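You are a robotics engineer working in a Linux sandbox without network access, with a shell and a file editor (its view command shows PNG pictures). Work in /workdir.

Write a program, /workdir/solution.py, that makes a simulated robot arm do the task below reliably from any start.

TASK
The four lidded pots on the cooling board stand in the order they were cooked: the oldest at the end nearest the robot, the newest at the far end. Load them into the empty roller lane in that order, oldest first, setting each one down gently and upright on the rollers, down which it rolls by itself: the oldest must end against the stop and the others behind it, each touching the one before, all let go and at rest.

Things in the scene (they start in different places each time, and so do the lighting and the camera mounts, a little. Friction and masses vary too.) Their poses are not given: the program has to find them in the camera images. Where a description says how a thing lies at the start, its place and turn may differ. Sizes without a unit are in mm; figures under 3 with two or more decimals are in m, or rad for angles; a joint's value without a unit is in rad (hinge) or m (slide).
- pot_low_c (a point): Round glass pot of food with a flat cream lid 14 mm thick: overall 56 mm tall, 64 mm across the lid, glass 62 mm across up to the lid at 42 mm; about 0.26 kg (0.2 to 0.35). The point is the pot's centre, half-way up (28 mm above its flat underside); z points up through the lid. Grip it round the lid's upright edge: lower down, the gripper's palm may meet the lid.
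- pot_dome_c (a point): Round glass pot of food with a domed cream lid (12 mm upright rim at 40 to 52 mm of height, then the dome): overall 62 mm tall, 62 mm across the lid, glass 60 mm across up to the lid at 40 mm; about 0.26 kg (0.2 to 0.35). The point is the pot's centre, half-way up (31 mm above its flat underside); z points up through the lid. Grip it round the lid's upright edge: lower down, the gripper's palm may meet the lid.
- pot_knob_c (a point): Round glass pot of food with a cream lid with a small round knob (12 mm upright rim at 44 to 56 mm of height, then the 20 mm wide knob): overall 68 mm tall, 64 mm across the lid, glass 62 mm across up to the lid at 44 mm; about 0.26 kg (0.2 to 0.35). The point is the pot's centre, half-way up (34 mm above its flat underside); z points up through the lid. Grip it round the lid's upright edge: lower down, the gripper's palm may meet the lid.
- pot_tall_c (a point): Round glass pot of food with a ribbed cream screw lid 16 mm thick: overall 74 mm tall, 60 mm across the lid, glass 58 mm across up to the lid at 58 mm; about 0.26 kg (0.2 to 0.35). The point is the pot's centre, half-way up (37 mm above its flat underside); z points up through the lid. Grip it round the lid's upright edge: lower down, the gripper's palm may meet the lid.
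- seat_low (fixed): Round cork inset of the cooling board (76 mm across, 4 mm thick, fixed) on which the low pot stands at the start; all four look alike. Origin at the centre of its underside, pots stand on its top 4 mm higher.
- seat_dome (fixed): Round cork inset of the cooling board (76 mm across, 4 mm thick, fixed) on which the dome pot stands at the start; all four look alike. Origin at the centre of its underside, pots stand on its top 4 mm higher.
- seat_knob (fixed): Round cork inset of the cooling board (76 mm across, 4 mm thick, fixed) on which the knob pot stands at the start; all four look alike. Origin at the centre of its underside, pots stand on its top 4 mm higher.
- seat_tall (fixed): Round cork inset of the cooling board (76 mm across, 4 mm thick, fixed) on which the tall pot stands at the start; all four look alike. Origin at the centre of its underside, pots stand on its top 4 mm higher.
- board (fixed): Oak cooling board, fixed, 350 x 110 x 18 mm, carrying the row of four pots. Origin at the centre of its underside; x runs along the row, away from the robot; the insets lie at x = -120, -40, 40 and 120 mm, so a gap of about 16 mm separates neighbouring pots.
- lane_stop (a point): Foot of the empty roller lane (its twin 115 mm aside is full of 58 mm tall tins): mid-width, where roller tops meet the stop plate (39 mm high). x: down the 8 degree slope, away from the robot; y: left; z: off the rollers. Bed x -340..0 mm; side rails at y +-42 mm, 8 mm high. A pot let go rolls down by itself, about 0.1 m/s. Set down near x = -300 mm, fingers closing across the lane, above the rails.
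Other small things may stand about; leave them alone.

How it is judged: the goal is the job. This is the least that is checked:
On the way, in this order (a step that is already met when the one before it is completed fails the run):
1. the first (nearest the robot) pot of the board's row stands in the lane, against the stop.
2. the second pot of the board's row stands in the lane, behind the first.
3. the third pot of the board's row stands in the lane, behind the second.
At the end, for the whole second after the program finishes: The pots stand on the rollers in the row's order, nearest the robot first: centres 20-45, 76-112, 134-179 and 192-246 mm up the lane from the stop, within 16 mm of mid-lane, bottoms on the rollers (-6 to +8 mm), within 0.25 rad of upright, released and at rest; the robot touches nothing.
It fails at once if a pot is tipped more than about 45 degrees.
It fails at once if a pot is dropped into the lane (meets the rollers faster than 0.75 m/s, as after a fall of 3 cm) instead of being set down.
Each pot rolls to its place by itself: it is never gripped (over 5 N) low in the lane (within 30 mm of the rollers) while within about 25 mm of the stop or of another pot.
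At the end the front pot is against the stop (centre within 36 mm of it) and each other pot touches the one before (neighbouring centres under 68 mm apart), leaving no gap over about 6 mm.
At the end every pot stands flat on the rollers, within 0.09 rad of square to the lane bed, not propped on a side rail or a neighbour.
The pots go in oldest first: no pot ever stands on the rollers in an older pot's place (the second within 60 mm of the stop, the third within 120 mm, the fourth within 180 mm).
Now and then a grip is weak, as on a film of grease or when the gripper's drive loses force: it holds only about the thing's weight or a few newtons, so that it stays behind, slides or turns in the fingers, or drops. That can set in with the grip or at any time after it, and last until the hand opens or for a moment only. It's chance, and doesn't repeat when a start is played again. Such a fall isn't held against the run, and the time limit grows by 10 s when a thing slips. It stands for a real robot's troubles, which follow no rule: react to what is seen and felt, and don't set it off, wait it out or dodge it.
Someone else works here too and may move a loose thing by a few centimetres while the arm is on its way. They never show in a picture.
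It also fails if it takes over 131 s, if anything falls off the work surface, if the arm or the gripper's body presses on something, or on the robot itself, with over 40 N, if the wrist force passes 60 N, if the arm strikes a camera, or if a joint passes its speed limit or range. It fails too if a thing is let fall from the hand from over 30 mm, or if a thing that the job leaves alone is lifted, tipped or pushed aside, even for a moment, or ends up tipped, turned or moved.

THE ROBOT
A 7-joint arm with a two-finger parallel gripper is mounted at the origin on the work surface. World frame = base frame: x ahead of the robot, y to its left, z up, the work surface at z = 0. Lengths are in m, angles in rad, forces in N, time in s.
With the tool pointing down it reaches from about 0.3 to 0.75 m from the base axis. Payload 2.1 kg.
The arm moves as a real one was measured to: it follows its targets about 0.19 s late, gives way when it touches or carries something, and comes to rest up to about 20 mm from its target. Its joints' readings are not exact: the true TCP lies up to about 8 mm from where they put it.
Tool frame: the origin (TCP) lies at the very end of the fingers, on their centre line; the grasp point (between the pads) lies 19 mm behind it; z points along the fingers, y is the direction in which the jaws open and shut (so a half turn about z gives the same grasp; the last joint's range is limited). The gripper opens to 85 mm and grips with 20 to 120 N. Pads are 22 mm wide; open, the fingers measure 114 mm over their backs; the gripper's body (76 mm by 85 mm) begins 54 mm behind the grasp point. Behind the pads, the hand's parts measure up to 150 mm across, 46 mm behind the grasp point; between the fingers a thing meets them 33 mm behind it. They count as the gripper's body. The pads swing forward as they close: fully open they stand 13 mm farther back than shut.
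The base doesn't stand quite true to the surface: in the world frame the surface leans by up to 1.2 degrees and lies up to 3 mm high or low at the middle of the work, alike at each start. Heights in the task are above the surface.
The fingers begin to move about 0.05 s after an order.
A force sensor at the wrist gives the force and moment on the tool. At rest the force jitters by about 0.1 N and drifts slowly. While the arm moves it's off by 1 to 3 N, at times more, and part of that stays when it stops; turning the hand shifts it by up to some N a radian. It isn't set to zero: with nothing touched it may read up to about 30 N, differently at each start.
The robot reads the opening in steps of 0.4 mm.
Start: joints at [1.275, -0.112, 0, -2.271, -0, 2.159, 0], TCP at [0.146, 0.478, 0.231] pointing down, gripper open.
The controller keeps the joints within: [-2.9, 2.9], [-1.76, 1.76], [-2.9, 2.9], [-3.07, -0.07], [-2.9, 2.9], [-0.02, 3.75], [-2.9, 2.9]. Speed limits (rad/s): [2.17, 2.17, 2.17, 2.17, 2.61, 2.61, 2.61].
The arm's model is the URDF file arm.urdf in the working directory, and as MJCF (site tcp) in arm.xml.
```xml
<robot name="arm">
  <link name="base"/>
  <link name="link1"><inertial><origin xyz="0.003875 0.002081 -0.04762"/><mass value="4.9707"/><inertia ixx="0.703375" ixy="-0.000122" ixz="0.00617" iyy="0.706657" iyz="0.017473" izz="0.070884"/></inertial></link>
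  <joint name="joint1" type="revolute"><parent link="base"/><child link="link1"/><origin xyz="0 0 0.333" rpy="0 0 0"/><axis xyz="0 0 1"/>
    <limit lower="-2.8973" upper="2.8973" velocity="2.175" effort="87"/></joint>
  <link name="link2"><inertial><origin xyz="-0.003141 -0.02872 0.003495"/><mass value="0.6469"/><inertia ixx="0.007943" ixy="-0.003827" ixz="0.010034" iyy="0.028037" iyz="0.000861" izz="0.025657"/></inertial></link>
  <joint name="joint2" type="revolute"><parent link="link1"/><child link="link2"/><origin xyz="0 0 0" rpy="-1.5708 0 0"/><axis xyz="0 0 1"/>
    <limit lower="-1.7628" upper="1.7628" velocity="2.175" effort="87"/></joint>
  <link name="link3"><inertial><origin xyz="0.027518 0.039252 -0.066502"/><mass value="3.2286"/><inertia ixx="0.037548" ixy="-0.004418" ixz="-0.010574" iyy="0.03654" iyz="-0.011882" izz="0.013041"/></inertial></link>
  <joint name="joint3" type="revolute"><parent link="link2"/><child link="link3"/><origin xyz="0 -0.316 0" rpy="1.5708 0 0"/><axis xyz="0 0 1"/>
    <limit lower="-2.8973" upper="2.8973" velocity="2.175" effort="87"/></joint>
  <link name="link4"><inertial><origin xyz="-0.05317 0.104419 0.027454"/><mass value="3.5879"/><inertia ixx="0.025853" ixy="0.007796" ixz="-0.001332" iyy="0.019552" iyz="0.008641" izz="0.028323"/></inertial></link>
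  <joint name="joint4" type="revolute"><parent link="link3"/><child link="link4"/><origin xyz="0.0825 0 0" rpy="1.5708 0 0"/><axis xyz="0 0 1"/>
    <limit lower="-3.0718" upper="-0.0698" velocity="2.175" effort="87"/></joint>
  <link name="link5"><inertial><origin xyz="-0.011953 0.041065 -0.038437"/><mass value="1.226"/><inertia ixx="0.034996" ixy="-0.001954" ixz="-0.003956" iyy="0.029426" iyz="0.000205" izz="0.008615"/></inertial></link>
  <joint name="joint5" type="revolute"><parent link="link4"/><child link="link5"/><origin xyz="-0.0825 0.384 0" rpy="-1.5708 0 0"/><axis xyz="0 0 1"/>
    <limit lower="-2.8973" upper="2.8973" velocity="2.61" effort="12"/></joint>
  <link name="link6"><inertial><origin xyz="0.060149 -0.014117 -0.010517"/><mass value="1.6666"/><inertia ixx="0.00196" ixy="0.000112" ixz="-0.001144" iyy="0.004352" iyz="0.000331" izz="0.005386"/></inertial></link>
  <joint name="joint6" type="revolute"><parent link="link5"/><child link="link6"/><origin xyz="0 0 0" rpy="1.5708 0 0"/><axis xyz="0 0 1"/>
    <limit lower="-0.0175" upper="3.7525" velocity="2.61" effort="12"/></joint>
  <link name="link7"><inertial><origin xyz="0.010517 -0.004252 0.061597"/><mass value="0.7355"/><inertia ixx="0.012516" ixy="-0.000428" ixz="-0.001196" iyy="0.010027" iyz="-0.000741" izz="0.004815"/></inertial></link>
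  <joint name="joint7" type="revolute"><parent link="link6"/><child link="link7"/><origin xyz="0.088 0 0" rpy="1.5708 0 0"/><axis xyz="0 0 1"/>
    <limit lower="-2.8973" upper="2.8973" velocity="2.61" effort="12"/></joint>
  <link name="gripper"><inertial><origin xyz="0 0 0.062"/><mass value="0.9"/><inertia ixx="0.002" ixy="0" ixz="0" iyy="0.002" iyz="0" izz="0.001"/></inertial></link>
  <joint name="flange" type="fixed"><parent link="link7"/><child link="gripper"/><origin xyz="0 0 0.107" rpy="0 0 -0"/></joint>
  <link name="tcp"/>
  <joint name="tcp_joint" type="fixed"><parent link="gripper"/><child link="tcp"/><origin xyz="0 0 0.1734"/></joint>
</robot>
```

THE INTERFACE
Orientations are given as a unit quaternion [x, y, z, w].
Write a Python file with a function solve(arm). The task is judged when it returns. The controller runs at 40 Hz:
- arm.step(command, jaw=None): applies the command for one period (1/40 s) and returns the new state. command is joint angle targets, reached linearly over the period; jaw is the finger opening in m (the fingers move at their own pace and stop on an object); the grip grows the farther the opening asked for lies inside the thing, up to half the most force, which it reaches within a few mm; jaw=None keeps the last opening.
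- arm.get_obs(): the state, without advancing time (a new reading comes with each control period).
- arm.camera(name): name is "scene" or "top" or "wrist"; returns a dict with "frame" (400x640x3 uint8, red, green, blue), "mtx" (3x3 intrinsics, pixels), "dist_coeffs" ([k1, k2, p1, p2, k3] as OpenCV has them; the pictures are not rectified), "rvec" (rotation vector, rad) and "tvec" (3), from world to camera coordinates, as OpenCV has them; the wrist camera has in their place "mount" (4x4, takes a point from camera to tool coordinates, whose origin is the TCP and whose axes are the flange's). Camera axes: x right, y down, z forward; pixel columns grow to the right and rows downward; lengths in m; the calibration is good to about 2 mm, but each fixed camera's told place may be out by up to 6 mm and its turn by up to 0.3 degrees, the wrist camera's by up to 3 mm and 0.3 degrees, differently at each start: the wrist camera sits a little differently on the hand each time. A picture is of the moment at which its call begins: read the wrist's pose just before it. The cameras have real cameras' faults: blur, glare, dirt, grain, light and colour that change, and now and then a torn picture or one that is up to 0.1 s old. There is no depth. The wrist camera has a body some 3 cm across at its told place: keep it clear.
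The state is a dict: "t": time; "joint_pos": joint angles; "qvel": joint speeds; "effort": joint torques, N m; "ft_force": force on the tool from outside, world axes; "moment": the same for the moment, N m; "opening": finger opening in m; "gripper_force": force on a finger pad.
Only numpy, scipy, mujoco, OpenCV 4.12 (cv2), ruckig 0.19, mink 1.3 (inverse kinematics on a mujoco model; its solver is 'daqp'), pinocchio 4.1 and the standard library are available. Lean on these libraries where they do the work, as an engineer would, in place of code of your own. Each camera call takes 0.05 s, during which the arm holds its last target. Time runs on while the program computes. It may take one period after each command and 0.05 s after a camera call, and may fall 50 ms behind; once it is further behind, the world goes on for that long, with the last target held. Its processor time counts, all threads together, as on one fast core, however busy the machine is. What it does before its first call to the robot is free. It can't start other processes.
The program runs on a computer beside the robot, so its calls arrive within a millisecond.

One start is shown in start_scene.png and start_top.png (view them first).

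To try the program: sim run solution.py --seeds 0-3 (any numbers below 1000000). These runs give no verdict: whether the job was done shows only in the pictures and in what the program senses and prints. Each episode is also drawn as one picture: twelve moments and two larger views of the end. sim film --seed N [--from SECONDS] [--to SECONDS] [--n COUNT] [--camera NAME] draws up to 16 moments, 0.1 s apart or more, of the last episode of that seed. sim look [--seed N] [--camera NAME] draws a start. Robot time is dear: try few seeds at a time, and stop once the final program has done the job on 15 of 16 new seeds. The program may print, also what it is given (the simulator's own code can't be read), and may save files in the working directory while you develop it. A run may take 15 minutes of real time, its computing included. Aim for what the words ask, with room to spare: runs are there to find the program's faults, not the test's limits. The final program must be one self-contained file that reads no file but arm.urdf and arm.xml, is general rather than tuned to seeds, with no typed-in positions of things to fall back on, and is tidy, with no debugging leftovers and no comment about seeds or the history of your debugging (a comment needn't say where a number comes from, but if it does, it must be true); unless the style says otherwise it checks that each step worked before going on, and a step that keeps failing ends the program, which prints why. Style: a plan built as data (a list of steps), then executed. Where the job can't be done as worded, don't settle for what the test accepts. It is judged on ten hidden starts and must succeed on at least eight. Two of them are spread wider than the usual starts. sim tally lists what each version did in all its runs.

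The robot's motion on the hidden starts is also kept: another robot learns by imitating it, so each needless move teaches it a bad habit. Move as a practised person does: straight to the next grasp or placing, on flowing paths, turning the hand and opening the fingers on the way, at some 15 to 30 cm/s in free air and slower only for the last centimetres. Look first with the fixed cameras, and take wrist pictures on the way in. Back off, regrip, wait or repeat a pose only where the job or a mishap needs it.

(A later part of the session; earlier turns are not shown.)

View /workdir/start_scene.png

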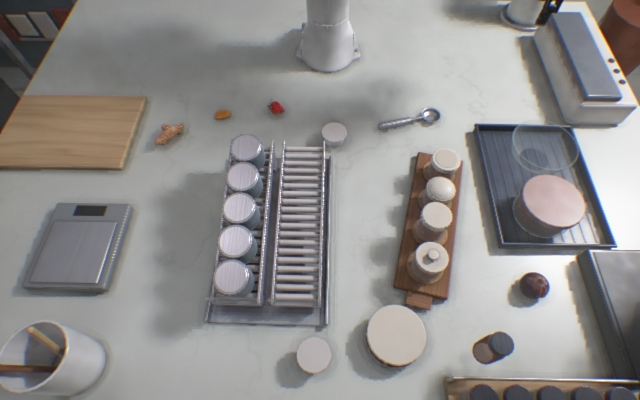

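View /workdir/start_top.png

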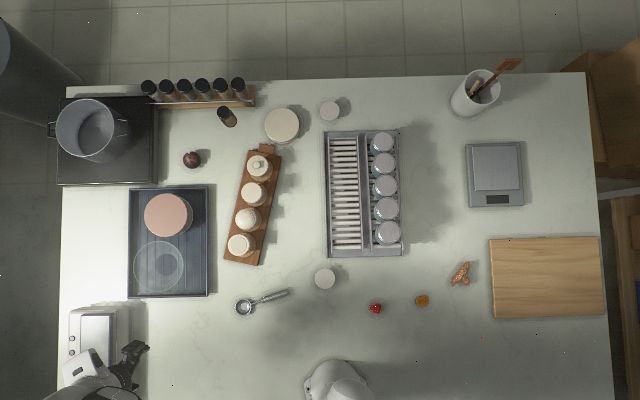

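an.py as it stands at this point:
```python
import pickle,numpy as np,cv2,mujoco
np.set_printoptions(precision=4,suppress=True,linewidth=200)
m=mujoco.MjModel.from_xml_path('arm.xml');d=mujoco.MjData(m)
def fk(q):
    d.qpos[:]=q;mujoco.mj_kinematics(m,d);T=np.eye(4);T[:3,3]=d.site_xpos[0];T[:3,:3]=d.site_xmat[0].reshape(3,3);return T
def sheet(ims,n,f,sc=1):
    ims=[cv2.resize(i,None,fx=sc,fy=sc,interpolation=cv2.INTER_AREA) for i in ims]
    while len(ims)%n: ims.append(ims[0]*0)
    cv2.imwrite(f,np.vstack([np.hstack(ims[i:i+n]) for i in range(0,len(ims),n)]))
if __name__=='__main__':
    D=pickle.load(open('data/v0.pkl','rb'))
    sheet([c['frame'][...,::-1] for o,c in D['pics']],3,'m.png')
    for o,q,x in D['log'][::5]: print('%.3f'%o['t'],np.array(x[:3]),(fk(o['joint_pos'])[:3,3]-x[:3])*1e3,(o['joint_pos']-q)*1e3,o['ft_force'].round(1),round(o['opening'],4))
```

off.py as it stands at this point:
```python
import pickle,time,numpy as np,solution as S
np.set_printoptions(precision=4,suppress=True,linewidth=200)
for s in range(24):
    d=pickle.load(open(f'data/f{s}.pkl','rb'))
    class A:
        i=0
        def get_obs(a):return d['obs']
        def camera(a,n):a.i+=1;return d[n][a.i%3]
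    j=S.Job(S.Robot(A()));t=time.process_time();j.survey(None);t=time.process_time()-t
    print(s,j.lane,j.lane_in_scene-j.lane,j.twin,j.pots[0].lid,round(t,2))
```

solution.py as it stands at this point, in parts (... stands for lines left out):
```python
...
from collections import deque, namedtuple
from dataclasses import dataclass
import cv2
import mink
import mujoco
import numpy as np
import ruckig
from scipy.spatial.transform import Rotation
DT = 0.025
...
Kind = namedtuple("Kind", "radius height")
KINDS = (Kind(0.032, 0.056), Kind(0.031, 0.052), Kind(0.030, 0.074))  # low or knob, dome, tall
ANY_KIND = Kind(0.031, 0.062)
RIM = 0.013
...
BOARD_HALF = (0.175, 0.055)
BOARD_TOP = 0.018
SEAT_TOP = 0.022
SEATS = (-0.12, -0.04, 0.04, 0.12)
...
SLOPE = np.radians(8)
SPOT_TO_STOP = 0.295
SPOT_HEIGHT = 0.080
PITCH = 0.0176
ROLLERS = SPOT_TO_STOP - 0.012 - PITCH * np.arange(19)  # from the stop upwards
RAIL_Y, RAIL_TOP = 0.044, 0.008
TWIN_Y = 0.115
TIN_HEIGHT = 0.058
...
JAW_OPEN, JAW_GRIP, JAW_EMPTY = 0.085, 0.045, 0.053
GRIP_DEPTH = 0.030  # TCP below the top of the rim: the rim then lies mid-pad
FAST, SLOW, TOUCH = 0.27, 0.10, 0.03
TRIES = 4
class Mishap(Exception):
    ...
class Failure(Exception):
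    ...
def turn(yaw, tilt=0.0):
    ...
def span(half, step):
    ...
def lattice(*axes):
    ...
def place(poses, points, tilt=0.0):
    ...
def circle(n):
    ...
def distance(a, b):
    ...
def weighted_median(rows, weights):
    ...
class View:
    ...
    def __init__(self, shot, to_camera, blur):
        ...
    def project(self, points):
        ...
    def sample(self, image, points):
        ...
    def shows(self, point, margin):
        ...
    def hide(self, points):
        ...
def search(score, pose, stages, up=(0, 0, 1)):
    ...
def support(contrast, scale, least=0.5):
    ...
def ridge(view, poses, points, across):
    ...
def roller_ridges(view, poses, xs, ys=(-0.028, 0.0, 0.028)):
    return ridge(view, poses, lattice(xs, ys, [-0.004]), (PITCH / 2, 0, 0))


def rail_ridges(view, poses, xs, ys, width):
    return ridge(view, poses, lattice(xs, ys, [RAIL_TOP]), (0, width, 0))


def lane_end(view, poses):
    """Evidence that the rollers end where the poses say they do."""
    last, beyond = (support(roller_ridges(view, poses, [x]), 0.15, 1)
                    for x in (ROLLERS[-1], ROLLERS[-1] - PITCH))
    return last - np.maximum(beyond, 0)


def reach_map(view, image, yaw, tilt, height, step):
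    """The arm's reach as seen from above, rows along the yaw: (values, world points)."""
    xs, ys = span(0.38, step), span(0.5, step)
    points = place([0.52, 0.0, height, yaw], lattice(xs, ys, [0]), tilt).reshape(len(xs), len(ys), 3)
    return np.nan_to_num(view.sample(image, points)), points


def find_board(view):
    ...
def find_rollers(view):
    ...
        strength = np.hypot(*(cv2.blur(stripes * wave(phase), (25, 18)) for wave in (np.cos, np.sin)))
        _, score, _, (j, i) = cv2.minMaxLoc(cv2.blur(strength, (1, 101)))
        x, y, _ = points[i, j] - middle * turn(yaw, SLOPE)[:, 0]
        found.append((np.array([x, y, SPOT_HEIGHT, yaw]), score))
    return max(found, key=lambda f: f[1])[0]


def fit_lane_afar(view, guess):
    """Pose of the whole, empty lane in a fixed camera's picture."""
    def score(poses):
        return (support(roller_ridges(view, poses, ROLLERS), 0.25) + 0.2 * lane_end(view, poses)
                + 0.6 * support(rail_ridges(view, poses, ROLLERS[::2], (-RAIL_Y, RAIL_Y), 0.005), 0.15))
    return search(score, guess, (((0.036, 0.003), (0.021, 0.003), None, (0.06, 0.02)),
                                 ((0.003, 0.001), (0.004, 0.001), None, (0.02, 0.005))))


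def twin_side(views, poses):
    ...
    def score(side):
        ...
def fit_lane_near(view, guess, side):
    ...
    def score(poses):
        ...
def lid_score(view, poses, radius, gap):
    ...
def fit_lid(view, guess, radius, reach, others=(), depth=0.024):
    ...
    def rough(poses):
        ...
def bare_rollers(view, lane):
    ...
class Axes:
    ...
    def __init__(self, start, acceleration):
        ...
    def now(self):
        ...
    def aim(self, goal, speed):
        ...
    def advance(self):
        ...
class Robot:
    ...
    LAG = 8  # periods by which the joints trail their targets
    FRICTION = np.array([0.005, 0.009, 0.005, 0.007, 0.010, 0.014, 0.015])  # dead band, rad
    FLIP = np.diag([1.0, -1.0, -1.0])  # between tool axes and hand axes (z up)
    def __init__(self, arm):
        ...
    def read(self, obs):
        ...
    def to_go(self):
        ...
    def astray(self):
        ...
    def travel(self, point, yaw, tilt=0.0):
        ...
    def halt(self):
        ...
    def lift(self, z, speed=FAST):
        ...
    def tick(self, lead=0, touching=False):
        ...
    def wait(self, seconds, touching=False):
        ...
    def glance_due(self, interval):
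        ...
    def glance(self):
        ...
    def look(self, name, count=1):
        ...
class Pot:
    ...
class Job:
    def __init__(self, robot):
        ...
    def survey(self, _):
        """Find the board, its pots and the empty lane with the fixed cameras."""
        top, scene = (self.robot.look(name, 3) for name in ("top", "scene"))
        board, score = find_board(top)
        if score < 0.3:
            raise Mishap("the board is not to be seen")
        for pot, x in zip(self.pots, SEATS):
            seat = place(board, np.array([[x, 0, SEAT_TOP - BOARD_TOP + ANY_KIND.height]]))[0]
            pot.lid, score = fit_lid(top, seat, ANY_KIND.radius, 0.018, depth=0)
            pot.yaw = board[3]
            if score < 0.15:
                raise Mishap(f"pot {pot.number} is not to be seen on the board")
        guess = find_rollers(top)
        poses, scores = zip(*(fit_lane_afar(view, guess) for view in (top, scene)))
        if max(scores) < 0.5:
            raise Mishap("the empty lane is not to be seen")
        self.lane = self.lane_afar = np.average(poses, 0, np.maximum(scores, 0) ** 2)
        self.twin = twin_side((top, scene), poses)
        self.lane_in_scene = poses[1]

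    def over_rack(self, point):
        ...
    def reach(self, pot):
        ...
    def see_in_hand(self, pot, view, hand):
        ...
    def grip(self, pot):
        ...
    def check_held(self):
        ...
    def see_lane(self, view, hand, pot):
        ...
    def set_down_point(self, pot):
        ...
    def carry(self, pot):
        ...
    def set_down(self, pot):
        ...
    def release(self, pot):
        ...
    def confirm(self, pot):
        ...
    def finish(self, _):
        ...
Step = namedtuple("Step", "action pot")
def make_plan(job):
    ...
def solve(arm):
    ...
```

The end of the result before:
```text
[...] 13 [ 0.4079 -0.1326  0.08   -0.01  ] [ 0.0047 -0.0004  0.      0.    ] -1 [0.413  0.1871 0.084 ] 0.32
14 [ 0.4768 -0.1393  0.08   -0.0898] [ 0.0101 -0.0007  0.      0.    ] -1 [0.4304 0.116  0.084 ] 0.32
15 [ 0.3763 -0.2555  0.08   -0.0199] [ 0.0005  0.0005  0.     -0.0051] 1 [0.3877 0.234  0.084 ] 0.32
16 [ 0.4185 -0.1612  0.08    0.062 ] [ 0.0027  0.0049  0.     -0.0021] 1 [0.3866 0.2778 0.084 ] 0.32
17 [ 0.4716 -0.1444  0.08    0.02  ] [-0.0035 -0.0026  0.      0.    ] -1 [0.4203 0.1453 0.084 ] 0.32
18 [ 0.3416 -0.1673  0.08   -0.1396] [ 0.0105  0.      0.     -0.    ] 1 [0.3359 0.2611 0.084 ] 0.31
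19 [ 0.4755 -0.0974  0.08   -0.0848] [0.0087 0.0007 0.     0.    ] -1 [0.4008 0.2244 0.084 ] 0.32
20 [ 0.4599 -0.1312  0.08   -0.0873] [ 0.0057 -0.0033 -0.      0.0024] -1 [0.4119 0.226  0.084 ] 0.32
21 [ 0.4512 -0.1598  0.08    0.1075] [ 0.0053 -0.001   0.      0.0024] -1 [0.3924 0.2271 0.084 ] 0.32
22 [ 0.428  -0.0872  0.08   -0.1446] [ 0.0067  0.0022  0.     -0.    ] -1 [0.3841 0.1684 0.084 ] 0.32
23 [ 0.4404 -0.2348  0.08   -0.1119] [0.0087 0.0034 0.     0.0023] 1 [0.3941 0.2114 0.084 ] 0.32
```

```bash
cd /workdir; cat > off2.py <<'E'
import pickle,time,numpy as np,solution as S,cv2
from an import sheet
ims=[]
for s in range(24):
    d=pickle.load(open(f'data/f{s}.pkl','rb'))
    class A:
        i=0
        def get_obs(a):return d['obs']
        def camera(a,n):a.i+=1;return d[n][a.i%3]
    r=S.Robot(A());vs=[r.look(n,3) for n in('top','scene')];g=S.find_rollers(vs[0])
    for v in vs:
        p,sc=S.fit_lane_afar(v,g)
        xs=np.arange(.35,-.1,-.001);ys=-S.span(.06,.001)
        I=v.sample(v.light,S.place(p,S.lattice(xs,ys,[-.004]),S.SLOPE).reshape(len(xs),len(ys),3))
        im=cv2.cvtColor(cv2.normalize(np.exp(I),None,0,255,cv2.NORM_MINMAX).astype('u1'),cv2.COLOR_GRAY2BGR)
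        for x in S.ROLLERS[[0,-1]]:cv2.circle(im,(60,int(350-x*1000)),3,(0,0,255),-1)
        ims.append(im)
sheet(ims,16,'m.png')
E
python off2.py
```

View /workdir/m.png

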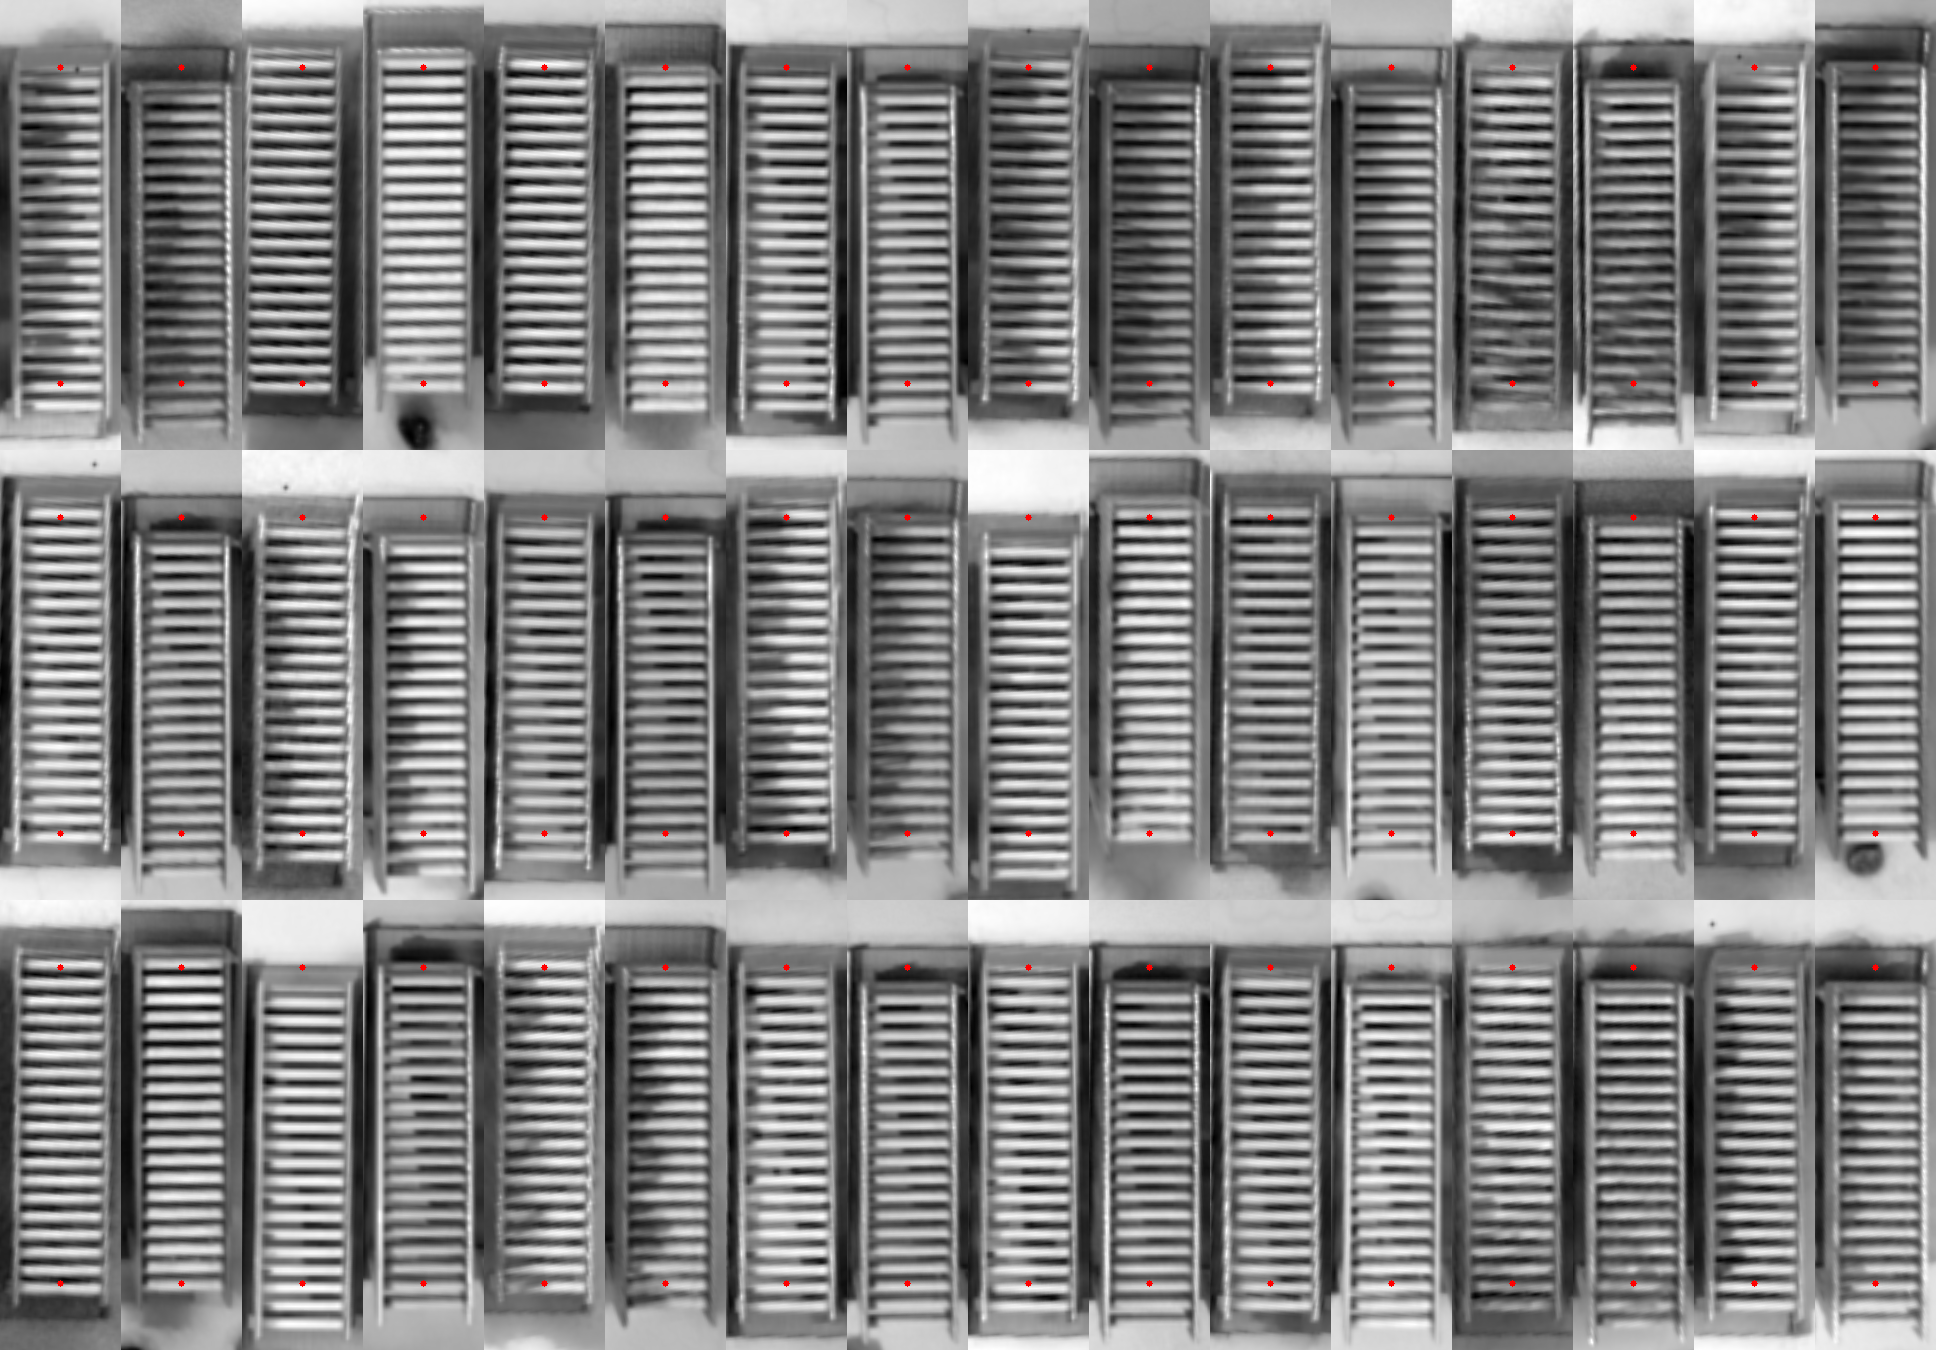

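```bash
cd /workdir; python - <<'E'
s=open('solution.py').read()
a=s.index('def lane_end');b=s.index('def reach_map')
s=s[:a]+'''def lane_end(view, poses):
    """Evidence that the light rollers give way to the grey stop where the poses say so."""
    last, beyond = (view.sample(view.light, place(poses, lattice([x], span(0.024, 0.012), [-0.004]), SLOPE))
                    for x in (ROLLERS[0], ROLLERS[0] + 1.15 * PITCH))
    return support(last - beyond, 0.3)


'''+s[b:]
s=s.replace("0.2 * lane_end","0.3 * lane_end").replace("(((0.036, 0.003), (0.021","(((0.045, 0.003), (0.021")
open('solution.py','w').write(s)
E
python off.py; python off2.py
```

View /workdir/m.png

```text
0 [ 0.4818 -0.2055  0.08   -0.0543] [-0.0036 -0.0011  0.      0.0044] 1 [0.4368 0.2328 0.084 ] 0.38
1 [ 0.3799 -0.1137  0.08    0.1098] [ 0.0018 -0.0033  0.      0.    ] -1 [0.3608 0.2735 0.084 ] 0.32
2 [ 0.3395 -0.1737  0.08    0.0952] [ 0.0006 -0.0023  0.      0.0046] 1 [0.342 0.284 0.084] 0.33
3 [ 0.439  -0.1287  0.08    0.0526] [-0.0001  0.0017  0.      0.0022] -1 [0.3964 0.1844 0.084 ] 0.31
4 [ 0.4682 -0.2446  0.08    0.0842] [ 0.0119  0.0003 -0.      0.0057] 1 [0.4503 0.2353 0.084 ] 0.33
5 [ 0.4151 -0.2233  0.08    0.0379] [-0.0024  0.0012  0.      0.0069] 1 [0.3716 0.2156 0.084 ] 0.34
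6 [ 0.41   -0.0541  0.08    0.1168] [ 0.002   0.0015  0.     -0.0021] -1 [0.3527 0.274  0.084 ] 0.35
7 [ 0.4857 -0.2735  0.08    0.0655] [0.0034 0.0007 0.     0.0043] 1 [0.4172 0.2232 0.084 ] 0.35
8 [ 0.4352 -0.2119  0.08    0.1172] [-0.0013  0.0019  0.     -0.0026] -1 [0.4067 0.1866 0.084 ] 0.32
9 [ 0.4422 -0.2727  0.08    0.0441] [-0.004   0.0003  0.      0.0057] 1 [0.4523 0.1474 0.084 ] 0.34
10 [ 0.4042 -0.1087  0.08    0.0853] [-0.0073  0.0008  0.      0.0045] -1 [0.3978 0.1917 0.084 ] 0.33
11 [ 0.4263 -0.1934  0.08   -0.0822] [ 0.0193 -0.0018 -0.      0.0024] 1 [0.3591 0.2667 0.084 ] 0.33
12 [ 0.3337 -0.2     0.08   -0.0498] [ 0.002  -0.0006  0.      0.    ] 1 [0.3324 0.2692 0.084 ] 0.33
13 [ 0.4186 -0.1321  0.08   -0.0123] [ 0.014  -0.0009  0.      0.0023] -1 [0.413  0.1871 0.084 ] 0.34
14 [ 0.4679 -0.1392  0.08   -0.0875] [-0.     -0.0005  0.      0.0027] -1 [0.4304 0.116  0.084 ] 0.32
15 [ 0.3768 -0.2555  0.08   -0.02  ] [ 0.      0.0005 -0.     -0.005 ] 1 [0.3877 0.234  0.084 ] 0.33
16 [ 0.4187 -0.1618  0.08    0.0622] [ 0.0035  0.0055  0.     -0.0024] 1 [0.3866 0.2778 0.084 ] 0.34
17 [ 0.4558 -0.1447  0.08    0.0177] [ 0.0123 -0.0023  0.      0.0023] -1 [0.4203 0.1453 0.084 ] 0.33
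18 [ 0.3329 -0.1663  0.08   -0.1418] [ 0.0014  0.0015 -0.     -0.0028] 1 [0.3359 0.2611 0.084 ] 0.33
19 [ 0.4471 -0.0961  0.08   -0.0821] [0.0001 0.0009 0.     0.0023] -1 [0.4008 0.2244 0.084 ] 0.33
20 [ 0.4503 -0.1304  0.08   -0.0898] [-0.0027 -0.0028  0.      0.    ] -1 [0.4119 0.226  0.084 ] 0.33
21 [ 0.4242 -0.1628  0.08    0.1069] [-0.0045 -0.0026  0.      0.0029] -1 [0.3924 0.2271 0.084 ] 0.33
22 [ 0.417  -0.0863  0.08   -0.1446] [-0.0012  0.003   0.      0.    ] -1 [0.3841 0.1684 0.084 ] 0.32
23 [ 0.423  -0.2335  0.08   -0.1096] [0.007  0.0028 0.     0.    ] 1 [0.3941 0.2114 0.084 ] 0.33
```

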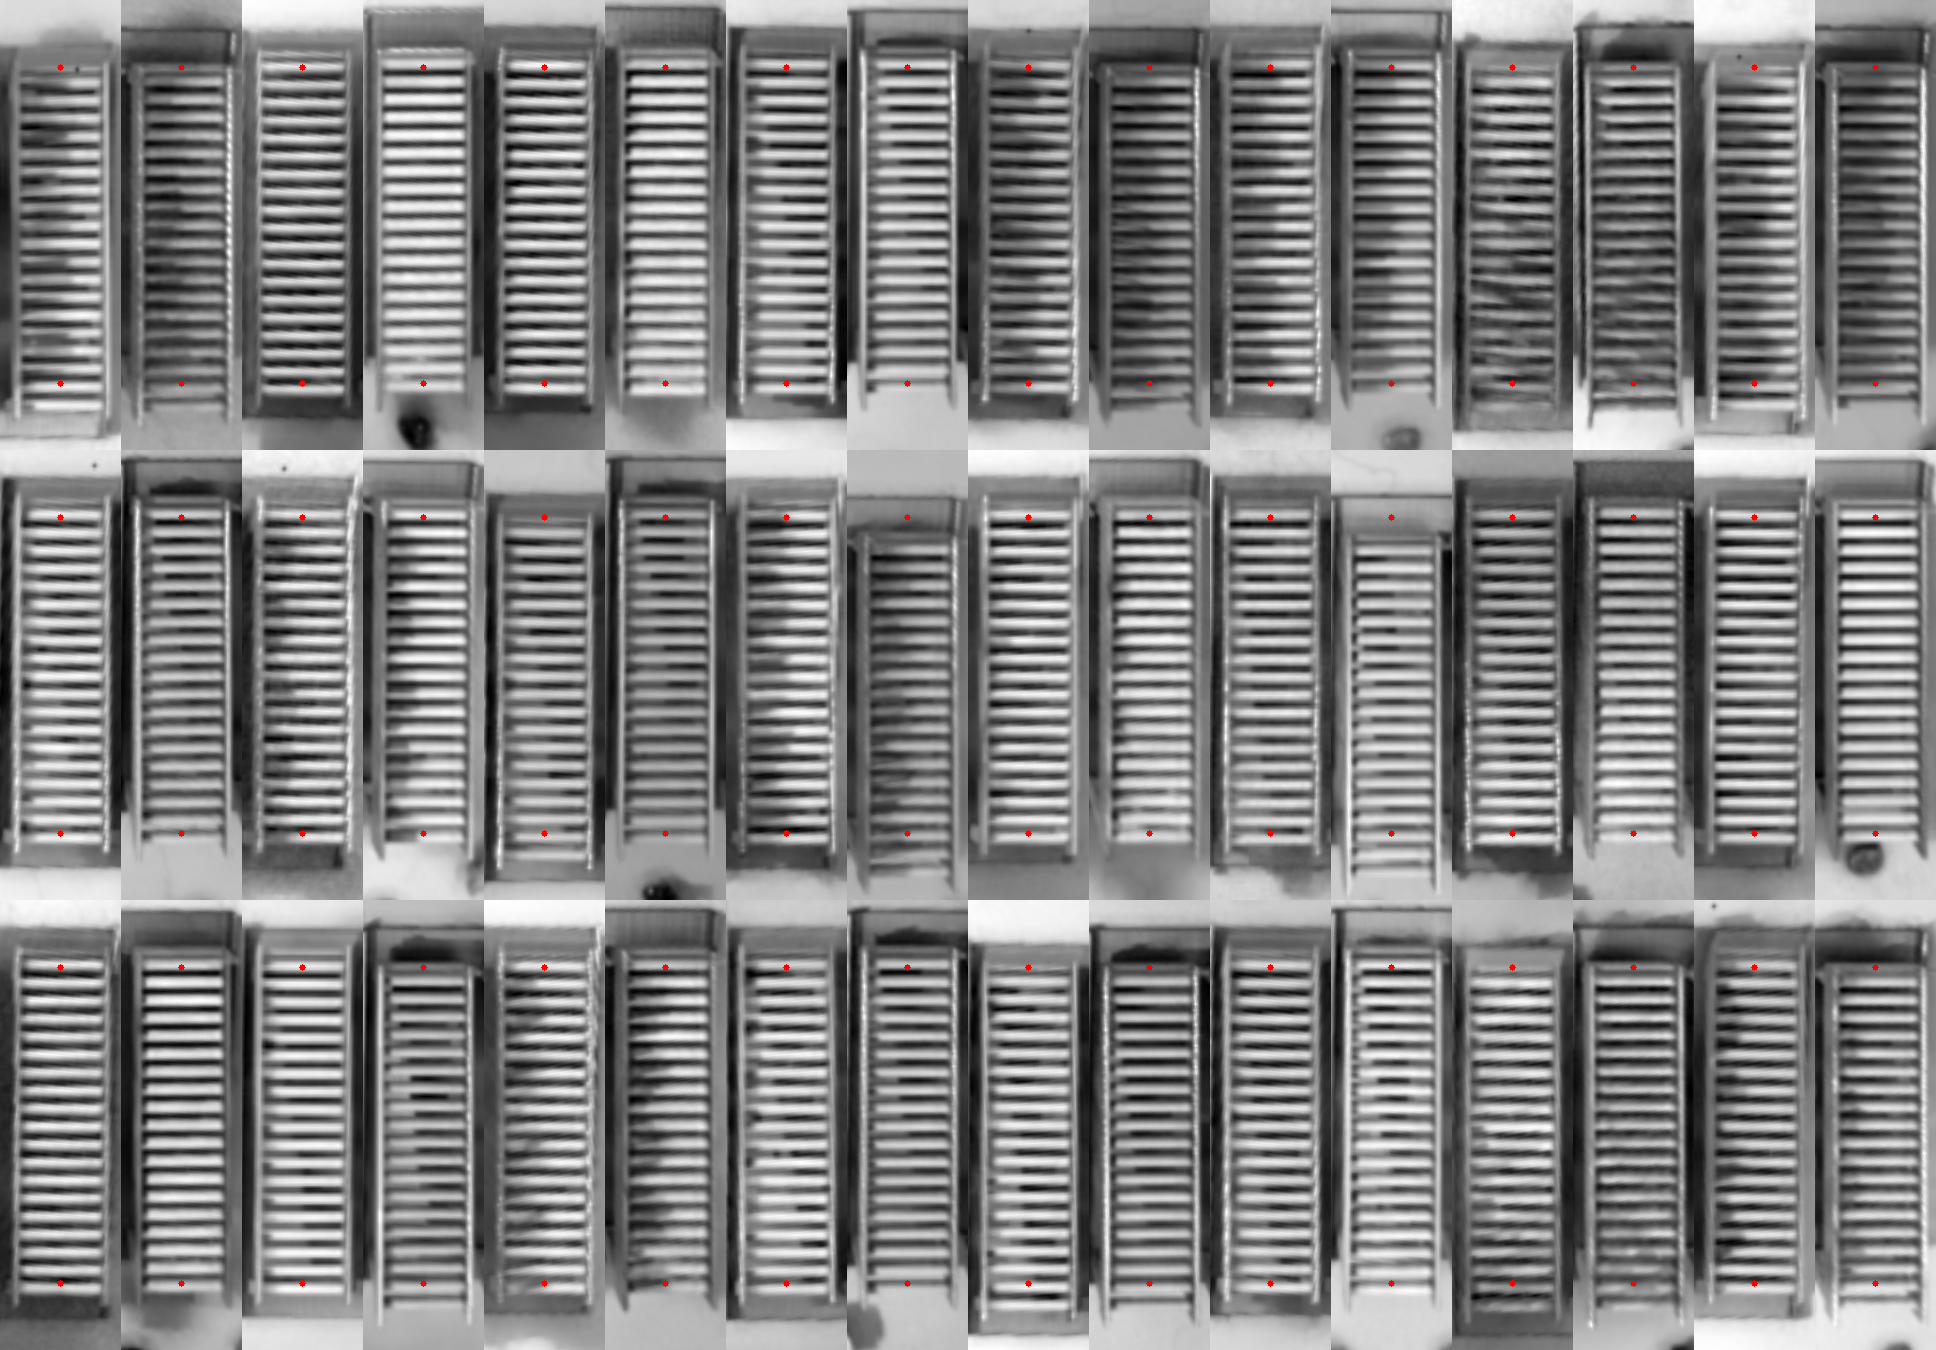

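```bash
cd /workdir; python - <<'E'
s=open('solution.py').read()
a=s.index('def lane_end');b=s.index('def reach_map')
s=s[:a]+'''def lane_ends(view, poses):
    """Evidence that the light rollers begin and end where the poses say so."""
    def light(*xs):
        return view.sample(view.light, place(poses, lattice(xs, span(0.024, 0.012), [-0.004]), SLOPE))
    first, last = ROLLERS[0], ROLLERS[-1]
    ends = np.minimum(light(first - 0.003, last - 0.003), light(first + 0.003, last + 0.003))
    return support(ends - light(first + 1.3 * PITCH, last - PITCH), 0.3)


'''+s[b:]
s=s.replace("0.3 * lane_end","0.4 * lane_ends").replace("(((0.045, 0.003), (0.021","(((reach, 0.003), (0.021").replace("def fit_lane_afar(view, guess)","def fit_lane_afar(view, guess, reach)")
s=s.replace('''        guess = find_rollers(top)
        poses, scores = zip(*(fit_lane_afar(view, guess) for view in (top, scene)))
''','''        from_above = fit_lane_afar(top, find_rollers(top), 0.045)
        poses, scores = zip(from_above, fit_lane_afar(scene, from_above[0], 0.009))
''')
open('solution.py','w').write(s)
s=open('off2.py').read().replace("p,sc=S.fit_lane_afar(v,g)","p,sc=S.fit_lane_afar(v,g,.045 if v is vs[0] else .009);g=p")
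open('off2.py','w').write(s)
E
python off2.py
```

View /workdir/m.png

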